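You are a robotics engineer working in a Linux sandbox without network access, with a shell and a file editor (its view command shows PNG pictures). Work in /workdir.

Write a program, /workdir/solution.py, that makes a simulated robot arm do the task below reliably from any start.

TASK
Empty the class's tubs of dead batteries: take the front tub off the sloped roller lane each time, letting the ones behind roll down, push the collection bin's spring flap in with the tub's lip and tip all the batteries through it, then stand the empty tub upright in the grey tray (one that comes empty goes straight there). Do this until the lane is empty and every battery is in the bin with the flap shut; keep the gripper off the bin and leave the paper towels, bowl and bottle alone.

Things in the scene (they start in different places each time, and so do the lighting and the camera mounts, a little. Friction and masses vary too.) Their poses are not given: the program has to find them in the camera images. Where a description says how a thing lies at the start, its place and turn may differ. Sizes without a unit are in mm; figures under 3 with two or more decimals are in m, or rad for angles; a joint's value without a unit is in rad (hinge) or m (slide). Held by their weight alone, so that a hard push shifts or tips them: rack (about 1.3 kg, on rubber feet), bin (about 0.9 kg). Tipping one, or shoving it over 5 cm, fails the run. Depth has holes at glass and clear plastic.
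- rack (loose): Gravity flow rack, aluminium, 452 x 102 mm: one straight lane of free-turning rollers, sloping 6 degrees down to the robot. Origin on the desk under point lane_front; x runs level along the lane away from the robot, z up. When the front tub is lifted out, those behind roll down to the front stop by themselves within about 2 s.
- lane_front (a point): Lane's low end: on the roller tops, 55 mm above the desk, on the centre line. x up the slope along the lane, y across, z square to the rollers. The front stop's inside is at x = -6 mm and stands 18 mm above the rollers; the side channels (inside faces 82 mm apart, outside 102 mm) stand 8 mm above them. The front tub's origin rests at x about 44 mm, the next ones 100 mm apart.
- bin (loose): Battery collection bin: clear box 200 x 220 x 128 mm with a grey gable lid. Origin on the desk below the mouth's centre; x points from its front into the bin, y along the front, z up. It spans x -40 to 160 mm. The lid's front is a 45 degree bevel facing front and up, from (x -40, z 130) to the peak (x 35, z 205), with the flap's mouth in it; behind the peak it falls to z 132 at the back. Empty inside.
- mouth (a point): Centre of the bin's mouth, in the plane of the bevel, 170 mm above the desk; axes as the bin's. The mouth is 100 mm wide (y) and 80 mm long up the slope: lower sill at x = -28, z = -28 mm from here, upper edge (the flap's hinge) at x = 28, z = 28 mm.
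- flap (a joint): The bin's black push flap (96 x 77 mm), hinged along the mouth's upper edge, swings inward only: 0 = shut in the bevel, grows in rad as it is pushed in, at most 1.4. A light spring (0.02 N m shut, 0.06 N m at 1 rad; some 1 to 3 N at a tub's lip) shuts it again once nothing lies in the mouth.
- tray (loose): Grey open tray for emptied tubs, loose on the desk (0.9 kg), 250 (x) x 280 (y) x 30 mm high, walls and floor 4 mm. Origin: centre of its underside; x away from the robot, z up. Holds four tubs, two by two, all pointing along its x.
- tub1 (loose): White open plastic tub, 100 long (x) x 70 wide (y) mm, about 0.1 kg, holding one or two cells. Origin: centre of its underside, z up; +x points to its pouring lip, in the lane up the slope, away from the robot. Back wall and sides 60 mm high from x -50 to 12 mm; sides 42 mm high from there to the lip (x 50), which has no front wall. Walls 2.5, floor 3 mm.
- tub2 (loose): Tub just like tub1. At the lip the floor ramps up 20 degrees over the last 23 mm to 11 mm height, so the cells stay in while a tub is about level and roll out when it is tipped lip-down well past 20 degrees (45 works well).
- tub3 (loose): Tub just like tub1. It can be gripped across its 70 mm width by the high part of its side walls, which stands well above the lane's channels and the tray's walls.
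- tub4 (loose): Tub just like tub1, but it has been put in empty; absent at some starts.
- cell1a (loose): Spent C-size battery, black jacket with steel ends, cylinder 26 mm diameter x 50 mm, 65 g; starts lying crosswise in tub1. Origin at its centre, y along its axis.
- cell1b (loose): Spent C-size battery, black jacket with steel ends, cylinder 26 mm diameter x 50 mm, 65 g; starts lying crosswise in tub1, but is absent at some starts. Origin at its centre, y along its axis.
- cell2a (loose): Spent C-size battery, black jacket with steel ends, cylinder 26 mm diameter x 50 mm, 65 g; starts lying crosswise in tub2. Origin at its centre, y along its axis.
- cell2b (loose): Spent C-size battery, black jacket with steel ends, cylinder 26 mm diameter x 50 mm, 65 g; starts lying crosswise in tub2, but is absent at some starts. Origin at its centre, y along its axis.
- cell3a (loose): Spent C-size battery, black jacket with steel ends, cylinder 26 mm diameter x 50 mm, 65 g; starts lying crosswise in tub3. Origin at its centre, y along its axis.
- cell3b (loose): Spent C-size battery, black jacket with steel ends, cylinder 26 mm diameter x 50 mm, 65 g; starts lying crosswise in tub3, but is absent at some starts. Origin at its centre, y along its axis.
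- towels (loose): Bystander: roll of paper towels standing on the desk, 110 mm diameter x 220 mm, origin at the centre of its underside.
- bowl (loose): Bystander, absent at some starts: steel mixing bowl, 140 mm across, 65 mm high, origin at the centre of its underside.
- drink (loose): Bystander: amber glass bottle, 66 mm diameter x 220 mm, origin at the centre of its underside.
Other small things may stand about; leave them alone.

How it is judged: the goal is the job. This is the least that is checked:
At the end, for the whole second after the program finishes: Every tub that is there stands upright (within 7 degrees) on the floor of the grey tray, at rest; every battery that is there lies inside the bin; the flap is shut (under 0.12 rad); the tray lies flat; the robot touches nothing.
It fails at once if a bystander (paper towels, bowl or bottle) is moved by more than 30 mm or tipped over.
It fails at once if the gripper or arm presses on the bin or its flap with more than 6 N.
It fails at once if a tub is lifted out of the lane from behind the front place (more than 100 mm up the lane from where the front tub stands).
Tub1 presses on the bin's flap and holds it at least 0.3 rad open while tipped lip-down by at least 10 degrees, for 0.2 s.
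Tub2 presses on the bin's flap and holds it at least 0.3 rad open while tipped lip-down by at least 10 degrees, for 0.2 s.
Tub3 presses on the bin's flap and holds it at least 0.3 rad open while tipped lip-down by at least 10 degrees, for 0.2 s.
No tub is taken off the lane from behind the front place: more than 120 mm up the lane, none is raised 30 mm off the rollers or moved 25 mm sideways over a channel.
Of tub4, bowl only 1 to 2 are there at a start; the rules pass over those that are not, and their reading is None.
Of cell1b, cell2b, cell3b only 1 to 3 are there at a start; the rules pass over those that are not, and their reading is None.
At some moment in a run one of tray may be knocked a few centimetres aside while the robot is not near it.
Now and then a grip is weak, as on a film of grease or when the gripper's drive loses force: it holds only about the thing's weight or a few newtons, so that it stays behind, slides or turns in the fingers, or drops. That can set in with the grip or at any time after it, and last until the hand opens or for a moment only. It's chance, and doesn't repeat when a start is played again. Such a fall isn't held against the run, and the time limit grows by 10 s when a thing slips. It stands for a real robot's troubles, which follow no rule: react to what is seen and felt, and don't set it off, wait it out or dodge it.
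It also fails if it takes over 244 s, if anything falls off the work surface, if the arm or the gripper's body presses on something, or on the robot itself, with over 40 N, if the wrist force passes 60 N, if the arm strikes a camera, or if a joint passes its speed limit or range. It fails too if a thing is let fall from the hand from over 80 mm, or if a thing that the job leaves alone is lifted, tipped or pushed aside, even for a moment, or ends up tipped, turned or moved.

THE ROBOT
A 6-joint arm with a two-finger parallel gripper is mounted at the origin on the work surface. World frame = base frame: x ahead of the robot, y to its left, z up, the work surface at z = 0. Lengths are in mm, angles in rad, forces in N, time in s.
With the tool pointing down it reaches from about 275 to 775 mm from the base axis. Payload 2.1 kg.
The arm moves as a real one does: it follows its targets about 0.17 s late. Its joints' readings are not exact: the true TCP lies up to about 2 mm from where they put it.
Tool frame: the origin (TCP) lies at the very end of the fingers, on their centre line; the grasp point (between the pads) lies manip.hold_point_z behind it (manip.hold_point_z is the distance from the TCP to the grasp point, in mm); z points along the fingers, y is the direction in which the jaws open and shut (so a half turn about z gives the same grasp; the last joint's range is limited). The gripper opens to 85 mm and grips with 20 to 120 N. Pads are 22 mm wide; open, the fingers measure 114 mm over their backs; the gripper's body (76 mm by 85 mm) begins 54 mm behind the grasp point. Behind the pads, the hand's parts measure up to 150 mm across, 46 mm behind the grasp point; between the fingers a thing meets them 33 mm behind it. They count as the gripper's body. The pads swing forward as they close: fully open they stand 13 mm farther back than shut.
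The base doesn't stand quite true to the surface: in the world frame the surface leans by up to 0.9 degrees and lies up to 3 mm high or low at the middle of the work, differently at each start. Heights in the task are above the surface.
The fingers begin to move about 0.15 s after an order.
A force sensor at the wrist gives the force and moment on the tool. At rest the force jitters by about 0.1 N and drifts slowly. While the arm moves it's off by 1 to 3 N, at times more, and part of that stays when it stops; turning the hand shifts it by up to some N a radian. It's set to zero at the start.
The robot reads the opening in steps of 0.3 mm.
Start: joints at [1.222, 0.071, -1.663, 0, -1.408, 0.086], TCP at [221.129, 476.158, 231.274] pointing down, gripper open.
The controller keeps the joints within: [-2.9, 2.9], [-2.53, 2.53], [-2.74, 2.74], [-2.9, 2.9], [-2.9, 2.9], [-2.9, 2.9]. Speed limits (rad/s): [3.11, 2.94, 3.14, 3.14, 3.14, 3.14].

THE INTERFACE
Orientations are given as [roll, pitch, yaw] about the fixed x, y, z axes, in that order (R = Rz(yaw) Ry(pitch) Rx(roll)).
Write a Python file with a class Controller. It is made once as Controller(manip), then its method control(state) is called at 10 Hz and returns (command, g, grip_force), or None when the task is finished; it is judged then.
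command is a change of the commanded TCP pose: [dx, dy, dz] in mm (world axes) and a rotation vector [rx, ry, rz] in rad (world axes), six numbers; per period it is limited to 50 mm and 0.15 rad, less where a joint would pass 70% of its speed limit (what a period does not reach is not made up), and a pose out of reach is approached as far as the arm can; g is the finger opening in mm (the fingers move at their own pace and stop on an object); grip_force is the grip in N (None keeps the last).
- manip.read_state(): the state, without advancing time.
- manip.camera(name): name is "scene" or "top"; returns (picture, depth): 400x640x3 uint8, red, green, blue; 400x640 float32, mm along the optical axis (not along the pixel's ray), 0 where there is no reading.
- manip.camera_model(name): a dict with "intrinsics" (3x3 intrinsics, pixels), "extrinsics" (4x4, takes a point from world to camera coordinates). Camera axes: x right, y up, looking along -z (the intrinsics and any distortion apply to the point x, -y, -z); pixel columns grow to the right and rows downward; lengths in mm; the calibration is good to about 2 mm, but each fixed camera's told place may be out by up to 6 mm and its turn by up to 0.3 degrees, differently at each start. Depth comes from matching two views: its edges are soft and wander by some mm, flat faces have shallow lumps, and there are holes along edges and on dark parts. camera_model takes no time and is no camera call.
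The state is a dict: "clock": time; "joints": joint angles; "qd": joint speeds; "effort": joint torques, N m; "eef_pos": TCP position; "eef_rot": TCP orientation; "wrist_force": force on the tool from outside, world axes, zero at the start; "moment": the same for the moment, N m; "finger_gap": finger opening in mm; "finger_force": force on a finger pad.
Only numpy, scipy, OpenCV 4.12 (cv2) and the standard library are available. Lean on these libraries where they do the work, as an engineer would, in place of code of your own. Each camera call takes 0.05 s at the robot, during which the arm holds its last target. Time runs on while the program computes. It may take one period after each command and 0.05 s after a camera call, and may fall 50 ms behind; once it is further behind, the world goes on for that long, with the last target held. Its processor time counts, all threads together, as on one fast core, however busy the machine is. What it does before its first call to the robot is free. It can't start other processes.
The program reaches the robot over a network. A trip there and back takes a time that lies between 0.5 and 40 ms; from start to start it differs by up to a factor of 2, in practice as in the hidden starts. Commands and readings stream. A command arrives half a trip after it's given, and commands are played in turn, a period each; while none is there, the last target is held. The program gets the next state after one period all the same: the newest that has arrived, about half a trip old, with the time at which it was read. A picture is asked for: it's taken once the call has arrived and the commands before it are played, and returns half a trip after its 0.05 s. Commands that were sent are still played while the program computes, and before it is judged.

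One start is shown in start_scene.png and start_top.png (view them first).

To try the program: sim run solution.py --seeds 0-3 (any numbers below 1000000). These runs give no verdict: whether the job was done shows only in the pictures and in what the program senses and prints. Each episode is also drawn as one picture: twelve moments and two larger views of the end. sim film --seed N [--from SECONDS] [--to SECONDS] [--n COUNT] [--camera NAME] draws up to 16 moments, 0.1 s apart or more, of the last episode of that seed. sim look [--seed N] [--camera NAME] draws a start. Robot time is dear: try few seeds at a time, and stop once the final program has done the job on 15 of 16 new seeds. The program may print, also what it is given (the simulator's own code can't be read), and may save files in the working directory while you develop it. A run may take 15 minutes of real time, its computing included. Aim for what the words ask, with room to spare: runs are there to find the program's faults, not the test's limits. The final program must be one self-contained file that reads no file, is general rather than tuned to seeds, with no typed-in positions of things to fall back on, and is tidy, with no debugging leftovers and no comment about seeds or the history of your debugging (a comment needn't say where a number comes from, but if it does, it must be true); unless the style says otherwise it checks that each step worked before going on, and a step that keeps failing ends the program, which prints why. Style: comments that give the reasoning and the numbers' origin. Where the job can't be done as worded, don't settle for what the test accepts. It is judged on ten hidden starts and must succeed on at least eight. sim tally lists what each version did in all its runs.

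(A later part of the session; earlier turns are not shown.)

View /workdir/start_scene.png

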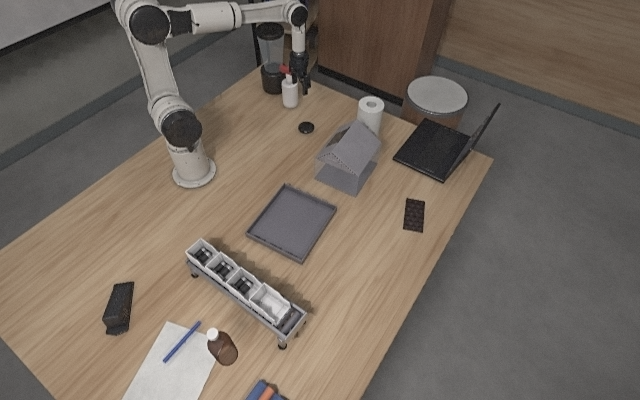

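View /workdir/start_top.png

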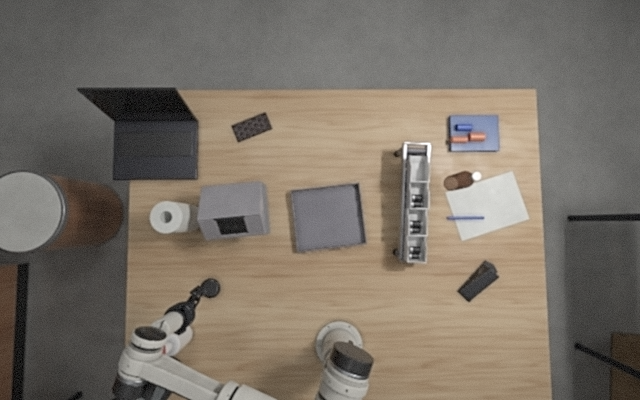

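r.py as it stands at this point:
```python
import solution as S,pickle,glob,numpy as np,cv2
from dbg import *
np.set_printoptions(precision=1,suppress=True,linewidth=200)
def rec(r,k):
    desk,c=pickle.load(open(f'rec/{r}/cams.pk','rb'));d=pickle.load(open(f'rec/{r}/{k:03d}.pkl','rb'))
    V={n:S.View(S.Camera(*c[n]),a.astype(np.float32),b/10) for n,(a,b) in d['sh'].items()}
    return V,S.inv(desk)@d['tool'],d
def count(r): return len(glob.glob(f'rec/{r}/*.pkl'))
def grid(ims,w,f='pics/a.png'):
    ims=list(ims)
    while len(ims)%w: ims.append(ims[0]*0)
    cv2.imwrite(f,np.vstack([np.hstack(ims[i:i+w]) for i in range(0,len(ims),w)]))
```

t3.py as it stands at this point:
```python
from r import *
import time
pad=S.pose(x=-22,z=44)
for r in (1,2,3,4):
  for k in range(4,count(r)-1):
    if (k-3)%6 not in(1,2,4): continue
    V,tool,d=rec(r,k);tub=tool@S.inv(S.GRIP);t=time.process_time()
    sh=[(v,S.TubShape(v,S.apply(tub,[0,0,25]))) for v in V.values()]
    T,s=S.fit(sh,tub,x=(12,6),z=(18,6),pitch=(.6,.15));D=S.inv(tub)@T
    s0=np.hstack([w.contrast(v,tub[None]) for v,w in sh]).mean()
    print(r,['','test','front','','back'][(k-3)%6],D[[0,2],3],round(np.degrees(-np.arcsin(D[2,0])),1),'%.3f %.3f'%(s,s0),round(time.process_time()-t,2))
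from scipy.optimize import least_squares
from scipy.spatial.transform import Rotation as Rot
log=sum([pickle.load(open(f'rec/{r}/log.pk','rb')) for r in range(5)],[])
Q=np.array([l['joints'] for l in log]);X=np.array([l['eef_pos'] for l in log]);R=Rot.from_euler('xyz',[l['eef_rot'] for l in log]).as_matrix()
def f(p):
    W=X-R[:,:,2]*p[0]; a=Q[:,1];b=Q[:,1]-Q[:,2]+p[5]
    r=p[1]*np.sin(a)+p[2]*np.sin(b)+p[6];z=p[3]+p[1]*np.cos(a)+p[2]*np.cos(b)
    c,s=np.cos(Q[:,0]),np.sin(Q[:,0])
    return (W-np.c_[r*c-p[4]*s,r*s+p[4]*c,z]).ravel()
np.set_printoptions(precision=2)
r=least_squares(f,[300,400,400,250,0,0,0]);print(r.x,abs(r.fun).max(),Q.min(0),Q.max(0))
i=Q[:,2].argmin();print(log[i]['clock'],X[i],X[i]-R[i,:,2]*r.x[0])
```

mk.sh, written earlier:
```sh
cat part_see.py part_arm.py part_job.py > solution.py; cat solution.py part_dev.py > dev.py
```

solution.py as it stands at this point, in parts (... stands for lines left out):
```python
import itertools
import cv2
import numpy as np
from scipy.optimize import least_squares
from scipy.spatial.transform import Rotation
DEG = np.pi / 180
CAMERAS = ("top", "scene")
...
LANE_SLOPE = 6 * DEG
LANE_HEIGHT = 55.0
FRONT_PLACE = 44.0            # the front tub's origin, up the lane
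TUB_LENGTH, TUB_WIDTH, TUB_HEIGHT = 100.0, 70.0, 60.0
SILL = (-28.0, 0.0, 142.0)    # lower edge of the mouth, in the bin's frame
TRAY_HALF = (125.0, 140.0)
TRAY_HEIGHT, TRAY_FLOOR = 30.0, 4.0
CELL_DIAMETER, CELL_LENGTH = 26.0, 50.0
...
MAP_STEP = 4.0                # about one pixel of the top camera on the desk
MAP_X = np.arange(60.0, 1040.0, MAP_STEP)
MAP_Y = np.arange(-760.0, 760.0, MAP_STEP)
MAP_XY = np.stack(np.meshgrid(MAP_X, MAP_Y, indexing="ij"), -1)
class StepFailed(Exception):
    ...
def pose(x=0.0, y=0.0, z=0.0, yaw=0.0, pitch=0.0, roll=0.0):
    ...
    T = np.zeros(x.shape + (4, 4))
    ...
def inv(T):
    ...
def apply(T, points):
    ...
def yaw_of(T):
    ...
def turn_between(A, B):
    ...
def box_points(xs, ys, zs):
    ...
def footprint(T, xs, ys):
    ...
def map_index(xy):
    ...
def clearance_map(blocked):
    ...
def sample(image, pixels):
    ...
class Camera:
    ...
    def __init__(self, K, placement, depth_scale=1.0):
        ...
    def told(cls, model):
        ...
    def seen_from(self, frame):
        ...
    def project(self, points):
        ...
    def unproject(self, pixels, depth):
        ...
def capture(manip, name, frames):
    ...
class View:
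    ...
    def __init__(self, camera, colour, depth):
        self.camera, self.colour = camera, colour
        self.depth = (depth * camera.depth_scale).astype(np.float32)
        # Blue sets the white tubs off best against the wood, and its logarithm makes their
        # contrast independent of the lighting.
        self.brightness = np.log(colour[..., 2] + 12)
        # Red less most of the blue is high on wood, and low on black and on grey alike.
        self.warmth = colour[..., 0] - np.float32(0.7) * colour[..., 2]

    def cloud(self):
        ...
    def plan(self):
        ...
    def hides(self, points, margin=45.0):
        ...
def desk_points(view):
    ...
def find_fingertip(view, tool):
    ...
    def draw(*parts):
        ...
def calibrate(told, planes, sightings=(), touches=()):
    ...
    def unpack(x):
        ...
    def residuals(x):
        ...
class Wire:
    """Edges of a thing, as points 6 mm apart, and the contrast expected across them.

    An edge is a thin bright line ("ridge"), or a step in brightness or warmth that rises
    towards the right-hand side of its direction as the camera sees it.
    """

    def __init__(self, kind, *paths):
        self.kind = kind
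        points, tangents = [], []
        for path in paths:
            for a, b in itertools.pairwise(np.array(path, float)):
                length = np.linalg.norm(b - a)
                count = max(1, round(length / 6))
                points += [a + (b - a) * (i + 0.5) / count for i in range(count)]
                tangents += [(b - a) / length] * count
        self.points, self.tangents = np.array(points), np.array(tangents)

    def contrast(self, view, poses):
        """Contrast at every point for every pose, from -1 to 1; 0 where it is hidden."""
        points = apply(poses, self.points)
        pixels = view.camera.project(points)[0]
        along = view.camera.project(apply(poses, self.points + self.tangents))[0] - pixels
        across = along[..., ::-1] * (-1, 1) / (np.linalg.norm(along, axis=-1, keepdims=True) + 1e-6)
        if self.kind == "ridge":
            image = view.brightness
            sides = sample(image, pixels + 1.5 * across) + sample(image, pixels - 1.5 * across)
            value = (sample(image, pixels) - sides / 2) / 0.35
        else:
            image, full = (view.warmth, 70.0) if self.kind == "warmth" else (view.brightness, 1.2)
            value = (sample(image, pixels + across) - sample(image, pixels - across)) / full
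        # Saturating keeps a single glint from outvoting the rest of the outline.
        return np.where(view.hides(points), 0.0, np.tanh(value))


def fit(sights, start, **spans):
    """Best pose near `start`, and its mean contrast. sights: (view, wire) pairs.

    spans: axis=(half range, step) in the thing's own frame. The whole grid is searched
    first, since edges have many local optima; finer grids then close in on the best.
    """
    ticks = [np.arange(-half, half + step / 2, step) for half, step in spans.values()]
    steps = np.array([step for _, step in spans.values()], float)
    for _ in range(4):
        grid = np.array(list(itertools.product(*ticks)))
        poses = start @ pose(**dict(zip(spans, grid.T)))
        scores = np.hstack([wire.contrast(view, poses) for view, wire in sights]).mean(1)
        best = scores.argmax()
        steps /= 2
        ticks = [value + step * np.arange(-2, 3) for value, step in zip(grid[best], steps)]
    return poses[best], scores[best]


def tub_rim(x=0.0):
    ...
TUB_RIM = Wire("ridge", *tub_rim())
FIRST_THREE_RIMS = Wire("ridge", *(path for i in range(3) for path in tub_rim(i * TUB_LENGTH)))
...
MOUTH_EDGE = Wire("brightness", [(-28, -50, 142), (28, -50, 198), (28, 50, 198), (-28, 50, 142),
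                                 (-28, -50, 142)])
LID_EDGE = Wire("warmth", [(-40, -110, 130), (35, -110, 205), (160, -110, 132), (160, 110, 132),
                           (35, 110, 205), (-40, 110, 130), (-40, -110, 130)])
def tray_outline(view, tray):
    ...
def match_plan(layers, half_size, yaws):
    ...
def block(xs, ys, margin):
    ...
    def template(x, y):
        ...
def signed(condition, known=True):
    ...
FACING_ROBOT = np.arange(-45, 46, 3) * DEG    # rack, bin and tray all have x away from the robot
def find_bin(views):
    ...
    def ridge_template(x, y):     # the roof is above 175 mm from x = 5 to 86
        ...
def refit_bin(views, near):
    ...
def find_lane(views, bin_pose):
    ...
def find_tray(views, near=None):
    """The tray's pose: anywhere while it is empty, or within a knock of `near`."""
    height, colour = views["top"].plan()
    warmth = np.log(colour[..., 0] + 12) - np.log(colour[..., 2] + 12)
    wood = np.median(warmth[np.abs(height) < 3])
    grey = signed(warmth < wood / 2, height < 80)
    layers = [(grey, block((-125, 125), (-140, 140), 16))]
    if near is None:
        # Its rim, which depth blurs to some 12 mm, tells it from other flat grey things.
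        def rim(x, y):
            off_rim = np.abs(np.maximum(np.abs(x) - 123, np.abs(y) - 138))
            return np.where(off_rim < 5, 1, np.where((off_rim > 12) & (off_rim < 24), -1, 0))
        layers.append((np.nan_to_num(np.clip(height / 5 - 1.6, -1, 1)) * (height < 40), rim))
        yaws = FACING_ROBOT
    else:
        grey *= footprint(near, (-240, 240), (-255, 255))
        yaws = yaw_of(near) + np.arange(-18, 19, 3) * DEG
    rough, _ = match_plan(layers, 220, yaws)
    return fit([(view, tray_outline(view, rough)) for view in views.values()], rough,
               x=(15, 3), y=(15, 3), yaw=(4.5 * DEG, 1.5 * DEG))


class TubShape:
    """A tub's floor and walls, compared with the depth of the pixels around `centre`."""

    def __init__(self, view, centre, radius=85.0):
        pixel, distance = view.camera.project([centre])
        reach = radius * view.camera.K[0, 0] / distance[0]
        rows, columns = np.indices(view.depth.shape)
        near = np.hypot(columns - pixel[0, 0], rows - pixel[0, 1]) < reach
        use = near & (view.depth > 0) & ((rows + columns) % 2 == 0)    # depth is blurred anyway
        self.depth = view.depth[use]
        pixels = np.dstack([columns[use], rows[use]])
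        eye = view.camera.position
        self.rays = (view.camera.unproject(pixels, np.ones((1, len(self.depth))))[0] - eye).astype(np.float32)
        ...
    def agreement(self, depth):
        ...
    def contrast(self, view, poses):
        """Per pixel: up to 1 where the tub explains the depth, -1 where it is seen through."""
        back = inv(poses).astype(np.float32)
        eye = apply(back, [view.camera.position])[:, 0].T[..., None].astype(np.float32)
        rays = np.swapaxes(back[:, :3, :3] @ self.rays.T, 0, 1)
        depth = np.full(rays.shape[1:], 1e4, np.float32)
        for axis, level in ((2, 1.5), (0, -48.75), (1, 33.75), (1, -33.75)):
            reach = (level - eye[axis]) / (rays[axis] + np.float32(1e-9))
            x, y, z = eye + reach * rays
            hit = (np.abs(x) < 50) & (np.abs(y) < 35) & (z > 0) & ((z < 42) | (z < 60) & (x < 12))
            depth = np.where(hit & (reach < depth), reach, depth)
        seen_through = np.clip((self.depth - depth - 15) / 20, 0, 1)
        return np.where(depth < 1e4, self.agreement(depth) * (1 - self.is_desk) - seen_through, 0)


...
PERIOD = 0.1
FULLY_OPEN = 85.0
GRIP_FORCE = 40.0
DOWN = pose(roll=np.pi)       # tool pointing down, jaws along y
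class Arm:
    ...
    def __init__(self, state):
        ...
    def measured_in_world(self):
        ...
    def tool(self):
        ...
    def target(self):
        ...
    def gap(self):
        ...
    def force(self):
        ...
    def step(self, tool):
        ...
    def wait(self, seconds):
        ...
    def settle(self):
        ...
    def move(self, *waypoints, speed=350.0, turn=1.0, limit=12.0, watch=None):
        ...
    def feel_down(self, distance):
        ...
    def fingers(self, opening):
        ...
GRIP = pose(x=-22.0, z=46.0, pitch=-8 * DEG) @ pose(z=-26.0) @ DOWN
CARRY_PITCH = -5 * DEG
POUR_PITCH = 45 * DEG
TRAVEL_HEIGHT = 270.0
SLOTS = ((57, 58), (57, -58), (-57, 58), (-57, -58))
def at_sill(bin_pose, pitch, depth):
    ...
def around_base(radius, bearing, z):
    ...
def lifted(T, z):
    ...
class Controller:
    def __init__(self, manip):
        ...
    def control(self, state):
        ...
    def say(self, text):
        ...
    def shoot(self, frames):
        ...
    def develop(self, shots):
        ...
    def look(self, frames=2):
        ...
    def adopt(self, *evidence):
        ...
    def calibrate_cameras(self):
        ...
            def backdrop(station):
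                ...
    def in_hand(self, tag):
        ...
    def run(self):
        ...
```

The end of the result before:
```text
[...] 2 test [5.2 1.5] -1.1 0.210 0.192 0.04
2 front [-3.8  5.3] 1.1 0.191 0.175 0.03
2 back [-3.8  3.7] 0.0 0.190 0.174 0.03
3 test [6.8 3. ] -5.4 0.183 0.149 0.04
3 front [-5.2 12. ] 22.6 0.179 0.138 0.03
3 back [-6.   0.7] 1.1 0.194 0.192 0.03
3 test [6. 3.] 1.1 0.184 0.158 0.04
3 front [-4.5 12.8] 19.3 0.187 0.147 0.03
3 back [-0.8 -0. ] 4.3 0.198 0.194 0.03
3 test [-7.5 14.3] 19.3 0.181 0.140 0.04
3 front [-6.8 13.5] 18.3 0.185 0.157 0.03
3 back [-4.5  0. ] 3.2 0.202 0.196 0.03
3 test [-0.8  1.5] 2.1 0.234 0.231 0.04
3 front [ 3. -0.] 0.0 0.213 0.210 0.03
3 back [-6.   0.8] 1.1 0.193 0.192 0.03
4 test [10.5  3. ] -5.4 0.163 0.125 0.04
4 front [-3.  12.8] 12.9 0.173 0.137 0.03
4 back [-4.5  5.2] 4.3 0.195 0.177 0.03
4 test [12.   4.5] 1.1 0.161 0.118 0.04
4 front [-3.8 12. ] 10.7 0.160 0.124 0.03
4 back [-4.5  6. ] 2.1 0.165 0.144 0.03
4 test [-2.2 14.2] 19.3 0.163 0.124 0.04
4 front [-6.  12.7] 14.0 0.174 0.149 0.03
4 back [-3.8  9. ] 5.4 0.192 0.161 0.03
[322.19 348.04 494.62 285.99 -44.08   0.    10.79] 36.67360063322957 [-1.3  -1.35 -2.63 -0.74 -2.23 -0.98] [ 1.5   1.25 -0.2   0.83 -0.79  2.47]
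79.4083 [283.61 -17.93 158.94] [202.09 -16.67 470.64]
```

```bash
cd /workdir; python3 - <<'E'
s=open('part_see.py').read()
a=s.index("        for axis, level in ((2, 1.5)")
s=s[:a]+'''        for normal, level in self.PLANES:
            reach = (level - np.tensordot(normal, eye, 1)) / (np.tensordot(normal, rays, 1) + 1e-9)
            x, y, z = eye + reach * rays
            hit = (np.abs(x) < 50) & (np.abs(y) < 35) & (z > 0) & ((z < 42) | (z < 60) & (x < 12))
            depth = np.where(hit & (reach < depth), reach, depth)
        # Where cells may lie, any depth between their tops and the floor will do.
        x, y, z = eye + self.depth * rays
        on_cell = (x > -48) & (x < 10) & (np.abs(y) < 30) & (z > 3) & (z < 34)
        explained = np.maximum(self.agreement(depth), 0.8 * on_cell) * (1 - self.is_desk)
        seen_through = np.clip((self.depth - depth - 15) / 20, 0, 1)
        return np.where(depth < 1e4, explained - seen_through, 0)
'''
s=s.replace('''`centre`."""

    def __init__(self, view, centre''','''`centre`."""

    # Normal and offset of the floor, the ramp (z = 3 at x = 27, 11 at 50), back and sides.
    PLANES = [(np.float32(normal), level) for normal, level in (
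        ((0, 0, 1), 2.0), ((-0.348, 0, 1), -6.4), ((1, 0, 0), -48.75), ((0, 1, 0), 33.75), ((0, 1, 0), -33.75))]

    def __init__(self, view, centre''')
s=s.replace("def fit(sights, start, **spans):","def fit(sights, start, pivot=(0, 0, 0), **spans):")
s=s.replace("poses = start @ pose(**dict(zip(spans, grid.T)))","poses = start @ pose(*pivot) @ pose(**dict(zip(spans, grid.T))) @ inv(pose(*pivot))")
open('part_see.py','w').write(s)
E
sh mk.sh; cat > t3.py <<'E'
from r import *
for r in (1,2,3,4):
  for k in range(4,count(r)-1):
    if (k-3)%6 not in(1,2,4): continue
    V,tool,d=rec(r,k);tub=tool@S.inv(S.GRIP)
    sh=[(v,S.TubShape(v,S.apply(tub,[0,0,25]))) for v in V.values()]
    T,s=S.fit(sh,tub,(-22,0,44),**({} if (k-3)%6==1 else dict(x=(12,6))),z=(18,6),pitch=(.6,.15));D=S.inv(tub)@T
    s0=np.hstack([w.contrast(v,tub[None]) for v,w in sh]).mean()
    print(r,['','test','front','','back'][(k-3)%6],(S.apply(D,[-22,0,44])-[-22,0,44])[[0,2]],round(np.degrees(-np.arcsin(D[2,0])),1),'%.3f %.2f'%(s,s0/s),end=' | ' if (k-3)%6!=4 else '\n')
print()
for r in (1,2,3,4):
  V,_,_=rec(r,0);b=S.find_bin(V);l=S.find_lane(V,b)
  for k in list(range(3,count(r)-1,6))+[count(r)-1]:
    V,_,_=rec(r,k);v=V['top'];h,c=v.plan();o=[]
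    for i in range(4):
        T=l@S.pose(x=100*i);m=S.footprint(T,(-50,45),(-38,38))
        z=S.apply(S.inv(l),np.c_[S.MAP_XY[m],h[m]])[:,2]
        o.append(np.nanmean(z>20)*100)
    T,s=S.fit([(v,S.TUB_RIM) for v in V.values()],l,x=(9,3),y=(9,3),yaw=(.09,.03))
    P=S.apply(T,S.box_points(np.arange(-36,25,4),(-12,-6,0,6,12),(22,)))
    px,dd=v.camera.project(P);g=S.sample(v.colour,px).mean(-1).reshape(-1,5).mean(1)
    z=S.apply(S.inv(T),v.camera.unproject(px[None],S.sample(v.depth,px)[None])[0])[:,2].reshape(-1,5).mean(1)
    print(r,k,np.array(o),round(s,2),'dark %.2f'%(g.min()/g.max()),g.astype(int)[::2],z.astype(int)[::2])
  tr,_=S.find_tray(V,S.find_tray(rec(r,0)[0])[0])
  for sl in S.SLOTS:
    T,s=S.fit([(v,S.TUB_RIM) for v in V.values()],tr@S.pose(*sl,4),x=(18,3),y=(18,3),yaw=(.15,.05))
    P=S.apply(T,S.box_points(np.arange(-36,25,4),(-12,-6,0,6,12),(22,)))
    px,dd=v.camera.project(P);g=S.sample(v.colour,px).mean(-1).reshape(-1,5).mean(1)
    z=S.apply(S.inv(T),v.camera.unproject(px[None],S.sample(v.depth,px)[None])[0])[:,2].reshape(-1,5).mean(1)
    print('  tray',(S.inv(tr)@T)[:2,3]-sl,round(s,2),'dark %.2f'%(g.min()/g.max()),g.astype(int)[::2],z.astype(int)[::2])
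E
python3 t3.py
```

```text
1 test [ 0.  -1.5] -3.2 0.208 0.99 | 1 front [1.5 3.7] 6.4 0.220 0.97 | 1 back [2.2 5.2] 8.6 0.195 0.95
1 test [-0.  -2.3] -5.4 0.216 0.99 | 1 front [2.3 3.7] 7.5 0.215 0.95 | 1 back [3.8 1.5] 7.5 0.209 0.93
1 test [-0.  0.] -4.3 0.213 0.96 | 1 front [8.2 9. ] 14.0 0.196 0.89 | 1 back [3.  1.5] 6.4 0.202 0.96
1 test [-0.   1.5] 1.1 0.205 0.99 | 1 front [5.3 3.7] 7.5 0.195 0.97 | 1 back [1.5 4.5] 7.5 0.214 0.95
2 test [ 0.  -2.2] -5.4 0.233 0.96 | 2 front [-0.  6.] 4.3 0.215 0.94 | 2 back [-6.8  3. ] 3.2 0.209 0.96
2 test [ 0.  -2.2] -6.4 0.221 0.95 | 2 front [ 6.7 13.5] 14.0 0.213 0.89 | 2 back [-4.5  0.7] 0.0 0.210 0.94
2 test [-0.   1.5] -3.2 0.217 0.93 | 2 front [ 5.3 13.5] 15.0 0.211 0.90 | 2 back [-2.2  4.5] 4.3 0.213 0.97
2 test [0.  0.7] -1.1 0.222 0.99 | 2 front [-3.7  3. ] 3.2 0.210 0.95 | 2 back [0.7 4.5] 6.4 0.207 0.96
3 test [ 0.  -2.2] -6.4 0.244 0.96 | 3 front [ 5.3 11.3] 16.1 0.219 0.91 | 3 back [-2.3  0.7] 5.4 0.221 0.94
3 test [-0.  -0.8] -2.1 0.248 0.98 | 3 front [10.5 15.7] 22.6 0.226 0.93 | 3 back [1.5 3. ] 9.7 0.223 0.93
3 test [0.  0.8] -3.2 0.239 0.94 | 3 front [10.5 15.7] 22.6 0.228 0.94 | 3 back [-3. -0.] 5.4 0.224 0.91
3 test [-0.   1.5] 4.3 0.251 0.98 | 3 front [1.5 1.5] 5.4 0.230 0.96 | 3 back [-3.8  2.2] 5.4 0.222 0.95
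4 test [-0.  -0.8] -4.3 0.195 0.94 | 4 front [ 9.7 15.8] 18.3 0.218 0.85 | 4 back [3.  8.3] 9.7 0.210 0.94
4 test [ 0.  -2.2] -6.4 0.194 0.93 | 4 front [ 9.7 15.8] 18.3 0.199 0.83 | 4 back [3.  7.5] 8.6 0.175 0.94
4 test [0. 3.] 4.3 0.183 0.96 | 4 front [ 6.7 17.2] 18.3 0.211 0.91 | 4 back [ 5.2 12.8] 12.9 0.203 0.93

1 3 [39.2 31.  58.3 23.3] 0.4 dark 0.25 [ 50  62 142 165 179 192 199 199] [27 23 10  4  3  3  1  0]
1 9 [36.8 50.2 25.5  0. ] 0.32 dark 0.27 [ 54  62 145 170 183 193 200 198] [28 26 15  5  3  1  0  0]
1 15 [57.2 19.2  0.   0. ] 0.42 dark 0.17 [ 49  39  52 120  81  78 132 190] [27 26 22 25 26 18  4  1]
1 21 [26.6  0.   0.   0. ] 0.38 dark 0.54 [111 108 142 177 182 188 198 198] [7 3 2 2 2 0 0 0]
1 27 [0. 0. 0. 0.] 0.26 dark 0.30 [ 89 105  49  85 143  92  48 120] [-13  -3 -17 -24 -10  -9 -29 -24]
  tray [-3.   0.7] 0.49 dark 0.73 [138 141 145 144 161 187 188 186] [3 1 0 1 2 2 3 5]
  tray [-2.2  0.8] 0.46 dark 0.73 [129 137 145 151 158 174 177 174] [6 3 4 1 0 0 0 1]
  tray [-0.4  0. ] 0.41 dark 0.77 [131 136 142 159 164 168 171 169] [0 0 0 2 2 3 3 3]
  tray [ 0.8 -0.4] 0.41 dark 0.80 [133 136 139 148 158 164 166 160] [3 1 3 4 4 2 2 1]
2 3 [47.9 72.  68.1 31.6] 0.47 dark 0.30 [ 40  36  79 102 114 119 122 123] [27 26 13  4  2  4  5  4]
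2 9 [69.  68.9 33.4  0. ] 0.51 dark 0.18 [ 46  32  26  56  50  67  97 110] [26 26 25 27 23 13  3  1]
2 15 [67.2 34.4  0.   0. ] 0.49 dark 0.18 [ 47  33  19  40  37  65  98 111] [25 25 24 27 26 18  9  4]
2 21 [31.5  0.   0.   0. ] 0.44 dark 0.80 [105 116 124 124 125 127 129 130] [2 3 3 3 3 3 4 2]
2 27 [0. 0. 0. 0.] 0.32 dark 0.34 [76 93 51 51 93 83 32 73] [-18  -4 -22 -23  -6 -10 335 -24]
  tray [-5.6  4.5] 0.68 dark 0.83 [108 114 120 122 126 127 129 130] [4 0 2 1 0 0 2 2]
  tray [-0.4  1.5] 0.66 dark 0.84 [111 118 120 122 123 124 129 130] [3 4 5 4 4 2 3 3]
  tray [-0.4  1.1] 0.6 dark 0.79 [103 110 116 120 124 126 129 129] [4 2 1 2 0 2 1 2]
  tray [0.7 1.5] 0.64 dark 0.86 [113 117 121 123 124 128 131 129] [4 3 2 2 4 3 3 3]
3 3 [63.  64.5 56.4 26.5] 0.46 dark 0.25 [ 53  35  40  69  68  81 106 117] [28 27 25 27 24 13  2  0]
3 9 [62.4 64.9 23.7  0. ] 0.47 dark 0.25 [ 52  31  33  59  50  79 105 115] [28 25 25 25 22 12  3  1]
3 15 [66.4 31.6  0.   0. ] 0.45 dark 0.22 [ 52  31  32  57  50  79 103 112] [28 26 26 27 22 12  4  1]
3 21 [29.4  0.   0.   0. ] 0.42 dark 0.75 [110 125 130 131 133 140 145 146] [5 4 3 2 2 2 2 1]
3 27 [0. 0. 0. 0.] 0.22 dark 0.34 [103 116  55  76 116  95  58 103] [ -7  -8 -25 -14  -3 -10 -24 -12]
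  tray [-1.1  1.1] 0.58 dark 0.80 [132 139 147 155 160 163 164 162] [4 4 3 3 3 2 1 1]
  tray [-1.5  1.5] 0.59 dark 0.78 [125 131 143 149 154 160 161 159] [5 2 2 4 4 4 4 4]
  tray [-0.   1.9] 0.61 dark 0.83 [137 151 155 157 162 164 164 161] [5 4 5 5 6 6 5 4]
  tray [-1.1  1.9] 0.55 dark 0.83 [130 136 141 146 155 156 157 150] [2 2 3 4 5 4 4 3]
4 3 [60.3 60.6 60.2  0.2] 0.58 dark 0.28 [ 56  52  48  66  68  81 122 144] [30 28 26 28 27 19  9  4]
4 9 [62.5 57.3  0.   0. ] 0.57 dark 0.30 [ 57  46  54  67  58  92 127 151] [30 27 25 27 26 19  8  3]
4 15 [56.8  0.   0.   0. ] 0.62 dark 0.22 [ 49  43  42  75  69  90 134 151] [30 29 28 29 27 18  7  3]
4 21 [0. 0. 0. 0.] 0.21 dark 0.50 [117 121  67 104 135  97  86 124] [ -5   0 -16 -19  -2  -4 145 -27]
4 22 [0. 0. 0. 0.] 0.21 dark 0.52 [116 123  71  98 135 103  83 121] [ -7  -1 -15 -26  -6  -4 -23 -24]
  tray [-1.1  1.5] 0.55 dark 0.79 [136 137 138 153 169 171 170 167] [4 3 4 4 3 3 3 3]
  tray [-0.8  1.9] 0.57 dark 0.77 [132 137 143 158 168 171 172 169] [8 7 6 3 2 0 0 0]
  tray [-0.7  1.1] 0.55 dark 0.80 [141 147 150 165 176 177 176 172] [4 4 2 1 2 2 2 2]
  tray [ -3. -12.] 0.13 dark 0.98 [135 135 136 135 136 136 136 136] [-1  0  0  0  0 -2 -2 -2]
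```

```bash
cd /workdir; python3 - <<'E'
s=open('part_see.py').read()
s=s.replace("scores = np.hstack([wire.contrast(view, poses) for view, wire in sights]).mean(1)","scores = np.mean([model.contrast(view, poses).mean(1) for view, model in sights], axis=0)")
s=s.replace("0.7) * colour[..., 2]\n","0.7) * colour[..., 2]\n        self.tint = colour[..., 0] - colour[..., 2]\n")
s=s.replace('''image, full = (view.warmth, 70.0) if self.kind == "warmth" else (view.brightness, 1.2)''','''image, full = getattr(view, self.kind), self.FULL[self.kind]''')
s=s.replace('''    def __init__(self, kind, *paths):''','''    FULL = {"brightness": 1.2, "warmth": 70.0, "tint": 40.0}

    def __init__(self, kind, *paths):''')
s+='''

TUB_CORNERS = np.array([(x, y, z) for y in (-35, 35) for x, z in
                        ((-50, 0), (50, 0), (50, 42), (12, 60), (-50, 60))], float)


def tub_outline(view, tub):
    pixels = view.camera.project(apply(tub, TUB_CORNERS))[0]
    hull = cv2.convexHull(pixels.astype(np.float32), clockwise=True, returnPoints=False).ravel()
    return Wire("tint", TUB_CORNERS[np.r_[hull, hull[0]]])
'''
open('part_see.py','w').write(s)
E
sh mk.sh; cat > t3.py <<'E'
from r import *
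rng=np.random.default_rng(0)
for pert in (0,1):
 for r in (1,2,3,4):
  for k in range(4,count(r)-1):
    if (k-3)%6 not in(1,2,4): continue
    V,tool,d=rec(r,k);true=tool@S.inv(S.GRIP)
    P=S.pose(-22,0,44)
    tub=true@P@S.pose(z=pert*rng.uniform(0,15),pitch=pert*rng.uniform(-.5,.5))@S.inv(P)
    sh=[(v,S.TubShape(v,S.apply(tub,[0,0,25]))) for v in V.values()]+[(v,S.tub_outline(v,tub)) for v in V.values()]
    T,s=S.fit(sh,tub,(-22,0,44),**({} if (k-3)%6==1 else dict(x=(8,4))),z=(20,4),pitch=(.6,.1));D=S.inv(true)@T
    s0=np.mean([w.contrast(v,tub[None]).mean() for v,w in sh])
    print(r,['','test','front','','back'][(k-3)%6],(S.apply(D,[-22,0,44])-[-22,0,44])[[0,2]],round(np.degrees(-np.arcsin(D[2,0])),1),'%.3f %.2f'%(s,s0/s),end=' | ' if (k-3)%6!=4 else '\n')
 print()
E
python3 t3.py
```

```text
1 test [-0.  -1.5] -2.9 0.136 0.97 | 1 front [1.5 6.5] 8.6 0.193 0.92 | 1 back [-2.  4.] 6.4 0.193 0.92
1 test [ 0.  -1.5] -1.4 0.138 0.98 | 1 front [-5.  -3.5] 2.9 0.182 0.86 | 1 back [-4.  -0.5] 2.9 0.196 0.94
1 test [-0.  -0.5] -5.0 0.142 0.96 | 1 front [2.  5.5] 6.4 0.196 0.91 | 1 back [-4.5 -2.5] -2.1 0.186 0.88
1 test [-0.   1.5] -0.0 0.131 0.98 | 1 front [-2.5 -0.5] 1.4 0.185 0.94 | 1 back [4. 8.] 10.0 0.201 0.89
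2 test [ 0. -4.] -8.6 0.138 0.94 | 2 front [6.  9.5] 13.6 0.171 0.93 | 2 back [-4.  4.] -2.1 0.181 0.91
2 test [0.  1.5] -3.6 0.132 0.96 | 2 front [ 5.5 14. ] 11.5 0.189 0.85 | 2 back [-5.5 -4. ] -7.2 0.174 0.89
2 test [-0.   2.5] -2.1 0.129 0.91 | 2 front [ 4. 10.] 10.7 0.190 0.89 | 2 back [0.5 4. ] -0.0 0.177 0.95
2 test [0. 0.] -1.4 0.130 0.98 | 2 front [-0.5 -3. ] -4.3 0.168 0.96 | 2 back [4.  9.5] 11.5 0.178 0.95
3 test [ 0.  -0.5] -3.6 0.139 0.95 | 3 front [2.5 8. ] 12.2 0.181 0.96 | 3 back [-6.5  1.5] 3.6 0.194 0.93
3 test [-0.  -0.5] -2.1 0.139 0.97 | 3 front [ 2.  10.5] 9.3 0.185 0.87 | 3 back [-0.5  2.5] 6.4 0.190 0.94
3 test [-0. -1.] -5.0 0.133 0.95 | 3 front [-1.5  2. ] 4.3 0.199 0.91 | 3 back [0.  4.5] 9.3 0.194 0.88
3 test [-0.  1.] 3.6 0.137 0.98 | 3 front [-7.  1.] 1.4 0.189 0.86 | 3 back [-3.5 -1. ] 4.3 0.190 0.93
4 test [-0.  -1.5] -4.3 0.117 0.94 | 4 front [-0.   7.5] 5.7 0.206 0.83 | 4 back [ 4.  10.5] 11.5 0.199 0.90
4 test [ 0.  -2.5] -6.4 0.104 0.93 | 4 front [-0.5  8. ] 6.4 0.210 0.78 | 4 back [-4.5  6. ] 2.9 0.198 0.84
4 test [0. 4.] 5.0 0.097 0.97 | 4 front [ 0.5 10. ] 8.6 0.210 0.87 | 4 back [ 0.5 11.5] 7.9 0.204 0.86

1 test [-3.6  6.8] 9.6 0.122 0.93 | 1 front [-1.4 -1.9] 0.1 0.189 0.71 | 1 back [0.7 7.1] 12.6 0.185 0.71
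1 test [0.  2.2] 0.6 0.134 0.56 | 1 front [0.6 7.3] 10.6 0.179 0.88 | 1 back [1.3 4.4] 9.0 0.193 0.33
1 test [-1.2  9.3] 7.8 0.134 0.80 | 1 front [1.  4.5] 5.8 0.194 0.94 | 1 back [-2.2 -1.7] 0.3 0.177 0.74
1 test [0.9 4.5] 4.0 0.128 0.80 | 1 front [-2.8 -0.6] 0.2 0.182 0.05 | 1 back [4.3 8. ] 10.2 0.197 0.04
2 test [-0.2 -4.6] -9.3 0.137 0.72 | 2 front [5.9 9.5] 13.1 0.168 0.13 | 2 back [-4.6  2.2] -3.3 0.177 0.16
2 test [ 0.6 -2.8] -6.1 0.130 0.91 | 2 front [ 5.5 13.6] 11.4 0.188 0.84 | 2 back [-1.4  1.4] -0.5 0.172 0.65
2 test [3.5 0.8] -1.4 0.134 0.29 | 2 front [3.9 9.9] 10.8 0.189 0.74 | 2 back [-3.1  7. ] 7.4 0.176 0.88
2 test [-0.7  0.7] -0.8 0.128 0.68 | 2 front [4.4 5.7] 2.9 0.169 0.92 | 2 back [-1.9 -2.6] 0.1 0.178 0.82
3 test [1.6 2. ] -1.8 0.139 0.44 | 3 front [3.  8.5] 12.5 0.180 0.93 | 3 back [-6.7 -0.9] -0.3 0.188 0.14
3 test [1.  8.4] 7.7 0.133 0.65 | 3 front [ 9.8 14.2] 22.8 0.185 0.75 | 3 back [-0.   3.1] 6.7 0.184 0.90
3 test [ 0.1 -0.8] -4.9 0.132 0.95 | 3 front [0.5 4.1] 7.3 0.198 0.93 | 3 back [-0.6  3.7] 9.5 0.189 0.96
3 test [4.6 2.5] 5.8 0.134 -0.17 | 3 front [-3.2  2.1] 4.8 0.185 0.10 | 3 back [-3.1 -0. ] 5.3 0.188 0.76
4 test [0.9 9.1] 7.2 0.109 0.63 | 4 front [-0.3 10.6] 8.4 0.203 0.52 | 4 back [2.8 9.9] 12.2 0.191 0.78
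4 test [-0.2 -2.3] -6.5 0.103 0.74 | 4 front [-3.3  7.5] 3.3 0.199 0.56 | 4 back [-2.4  7.1] 4.7 0.197 0.48
4 test [-2.  7.] 5.0 0.089 0.94 | 4 front [-2.7  4.6] 4.8 0.193 0.70 | 4 back [-2.4  8.3] 7.8 0.191 0.91
```

```bash
cd /workdir; cat > v7.py <<'E'
from r import *
ims=[]
for r,k in ((4,5),(4,7),(2,11),(3,7)):
    V,tool,d=rec(r,k);tub=tool@S.inv(S.GRIP)
    for v in V.values():
        w=S.tub_outline(v,tub);c=S.apply(tub,[0,0,30])
        ims.append(overlay(S,v,[(w,tub)],c,26,8))
        sh=S.TubShape(v,c);val=sh.contrast(v,tub[None])[0]
        px=np.rint(v.camera.project(v.camera.position+sh.rays*1000)[0]).astype(int)
        im=np.full(v.depth.shape,128,np.uint8)
        for o in(0,1): im[px[:,1],px[:,0]+o]=128+127*val
        v.colour=cv2.applyColorMap(im,cv2.COLORMAP_TURBO)[...,::-1]
        ims.append(overlay(S,v,[(w,tub)],c,26,8))
grid(ims,4)
E
python3 v7.py
```

View /workdir/pics/a.png

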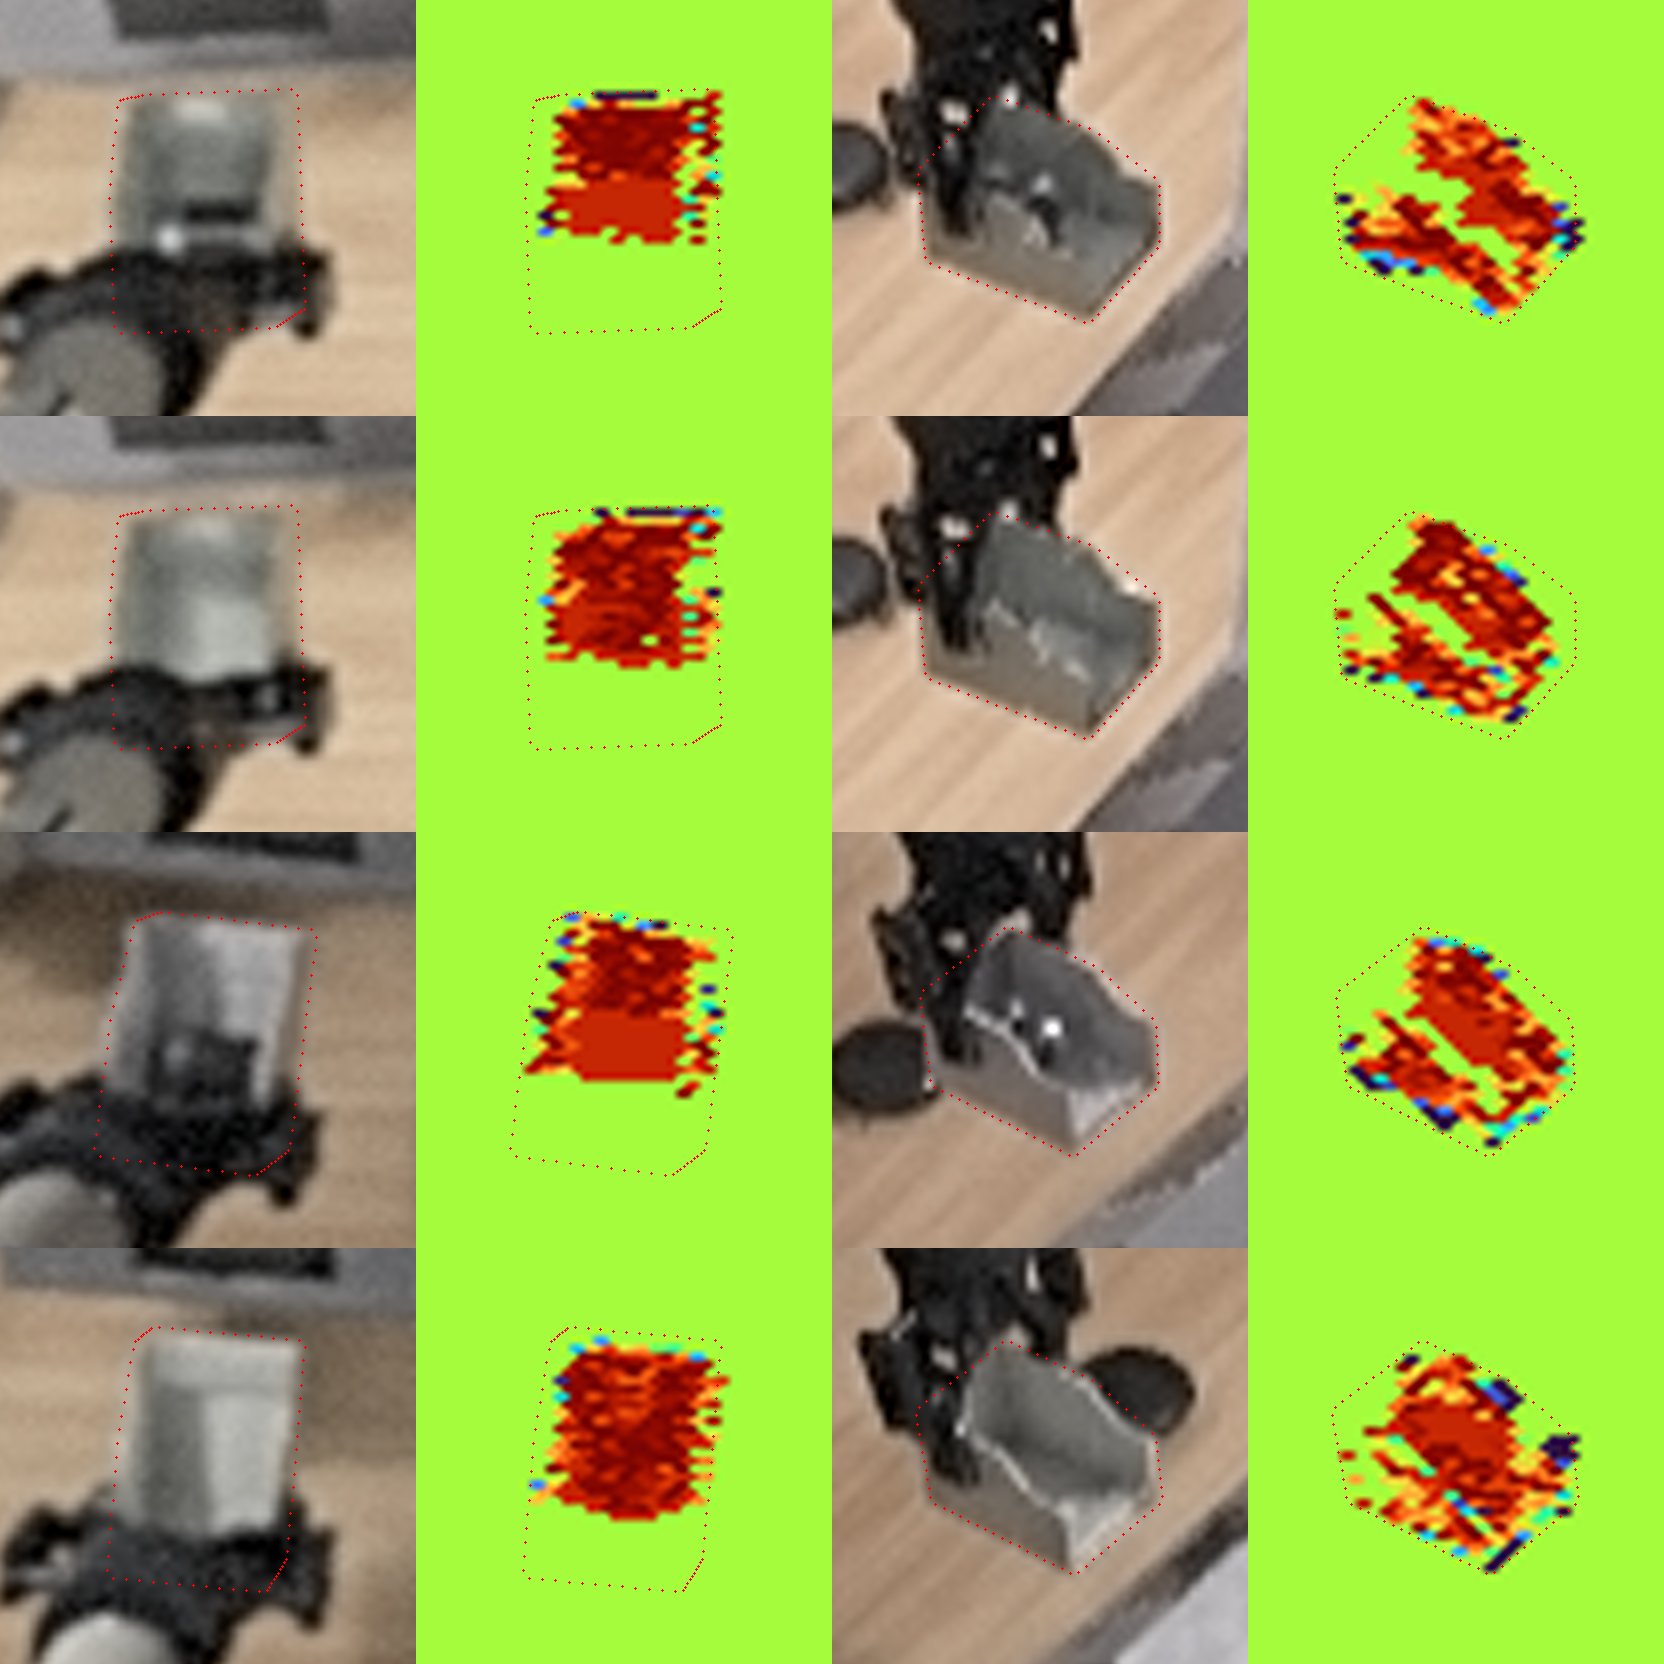

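```bash
cd /workdir; python3 - <<'E'
s=open('part_see.py').read()
s=s.replace("        self.tint = colour[..., 0] - colour[..., 2]\n","        self.redness = np.log(colour[..., 0] + 12)\n").replace('"tint": 40.0','"redness": 0.4').replace('Wire("tint"','Wire("redness"')
s=s.replace("        # Saturating keeps","        if self.kind=='redness': value=np.abs(value)\n        # Saturating keeps")
s=s.replace("ticks = [value + step * np.arange(-2, 3) for value, step in zip(grid[best], steps)]","ticks = [np.clip(value + step * np.arange(-2, 3), -half, half)\n                 for value, step, (half, _) in zip(grid[best], steps, spans.values())]")
open('part_see.py','w').write(s)
E
sh mk.sh; sed -i 's/T,s=S.fit(sh,tub,(-22,0,44),/T,s=S.fit(sh,tub@S.pose(z=-12),(-22,0,56),/; s/z=(20,4)/z=(14,4)/' t3.py; python3 t3.py
```

```text
1 test [ 0.6 -0.5] -2.9 0.306 0.95 | 1 front [0.6 1. ] 2.1 0.238 0.95 | 1 back [1.8 1.1] 5.7 0.231 0.94
1 test [ 0.1 -2. ] -0.7 0.326 0.98 | 1 front [0.5 2. ] 5.0 0.213 0.91 | 1 back [2.2 1.6] 6.4 0.248 0.96
1 test [ 1.  -0.5] -5.0 0.311 0.96 | 1 front [1.4 1. ] 2.9 0.240 0.92 | 1 back [-3.9 -3. ] -0.7 0.214 0.88
1 test [ 0.4 -2.5] -2.1 0.330 0.98 | 1 front [-2.3 -0.5] 1.4 0.217 0.96 | 1 back [1.3 2. ] 3.6 0.244 0.94
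2 test [ 1.2 -4.9] -5.7 0.339 0.90 | 2 front [3.5 2. ] 5.0 0.277 0.93 | 2 back [3.2 2.1] 6.4 0.288 0.94
2 test [ 0.9 -3.5] -4.3 0.316 0.93 | 2 front [-1.   1.5] -0.0 0.283 0.94 | 2 back [-4.1 -4. ] -4.3 0.282 0.87
2 test [ 1. -3.] -5.0 0.301 0.91 | 2 front [1.2 2. ] 1.4 0.298 0.95 | 2 back [0.5 2. ] -0.0 0.305 0.95
2 test [ 0.9 -4. ] -4.3 0.339 0.94 | 2 front [6.3 1.6] 5.7 0.289 0.92 | 2 back [-0.9 -0.5] 2.1 0.298 0.94
3 test [0.7 0.5] -3.6 0.342 0.96 | 3 front [2. 2.] -0.0 0.264 0.92 | 3 back [3.4 0. ] 2.9 0.292 0.90
3 test [ 1. -3.] -5.0 0.347 0.94 | 3 front [4.8 2.2] 10.7 0.266 0.88 | 3 back [-0.6  1. ] 2.9 0.281 0.94
3 test [ 0.7 -1.5] -3.6 0.340 0.93 | 3 front [-4.6  0. ] -2.1 0.272 0.88 | 3 back [4.7 2.1] 8.6 0.284 0.94
3 test [-0. -2.] -0.0 0.409 0.98 | 3 front [5.6 2. ] 4.3 0.282 0.87 | 3 back [4.2 2.1] 8.6 0.273 0.92
4 test [ 1.6 -7.4] -7.9 0.307 0.93 | 4 front [4.8 2.3] 12.9 0.284 0.93 | 4 back [0.9 2. ] 0.7 0.285 0.94
4 test [ 1.3 -6.4] -6.4 0.292 0.91 | 4 front [-0.1  2.1] 7.9 0.307 0.85 | 4 back [-5.2  1.5] -1.4 0.300 0.90
4 test [-0.3 -0.5] 1.4 0.326 0.98 | 4 front [-0.8  2.1] 6.4 0.296 0.94 | 4 back [-0.4  1.5] -2.9 0.291 0.92

1 test [-0.7 -1.2] -4.0 0.281 0.84 | 1 front [1.2 1.5] 2.9 0.235 0.64 | 1 back [5.9 7.5] 16.9 0.218 0.66
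1 test [ 4.5 -0.4] 1.3 0.330 0.66 | 1 front [3.8 8.5] 10.6 0.225 0.73 | 1 back [3.2 7.6] 8.3 0.246 0.37
1 test [0.3 0. ] -1.5 0.318 0.77 | 1 front [2.8 5.4] 5.8 0.240 0.88 | 1 back [2.7 3.1] 10.4 0.215 0.72
1 test [3.  2.2] 1.1 0.343 0.78 | 1 front [-2.3 -0.3] 2.3 0.213 0.22 | 1 back [3.2 6.3] 6.6 0.249 0.28
2 test [ 1.1 -5.1] -5.7 0.337 0.70 | 2 front [3.7 3.5] 8.1 0.275 0.36 | 2 back [-2.2  3.8] -1.9 0.297 0.41
2 test [  3.9 -20.4] -14.0 0.309 0.92 | 2 front [5.8 9.2] 7.9 0.297 0.84 | 2 back [-4.1 -4.3] -4.8 0.280 0.65
2 test [ 1.9 -3.5] -2.8 0.305 0.42 | 2 front [3.  4.9] 9.4 0.301 0.69 | 2 back [-0.5  2.3] -1.2 0.307 0.88
2 test [ 0.7 -4.3] -4.4 0.339 0.71 | 2 front [2.4 5.1] 0.0 0.295 0.87 | 2 back [-1.1 -0.6] 2.2 0.300 0.74
3 test [0.9 0.4] -3.2 0.341 0.52 | 3 front [3.9 6.9] 5.4 0.278 0.85 | 3 back [ 3.1 -0.6] 2.6 0.289 0.36
3 test [ 3.2 -0.4] -3.7 0.347 0.71 | 3 front [4.2 1.7] 5.6 0.265 0.77 | 3 back [6.4 0.2] 4.6 0.270 0.86
3 test [-0.4 -1.4] -4.9 0.341 0.95 | 3 front [-1.4  1.9] 3.7 0.282 0.81 | 3 back [4.5 3.7] 11.6 0.294 0.82
3 test [ 1.  -1.1] 1.5 0.405 0.21 | 3 front [-0.5  3.5] 4.8 0.280 0.37 | 3 back [3.3 7.8] 18.2 0.277 0.75
4 test [3.6 1.1] -2.8 0.315 0.77 | 4 front [4.5 8.2] 9.8 0.316 0.46 | 4 back [1.5 5.3] 1.5 0.286 0.72
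4 test [ 1.3 -6.7] -6.5 0.289 0.73 | 4 front [0.9 3.4] 0.4 0.294 0.65 | 4 back [-1.9  6.2] 5.5 0.303 0.58
4 test [-0.5  0.3] 0.7 0.319 0.74 | 4 front [4.  7.9] 11.9 0.280 0.74 | 4 back [3.8 7.4] 5.6 0.291 0.75
```

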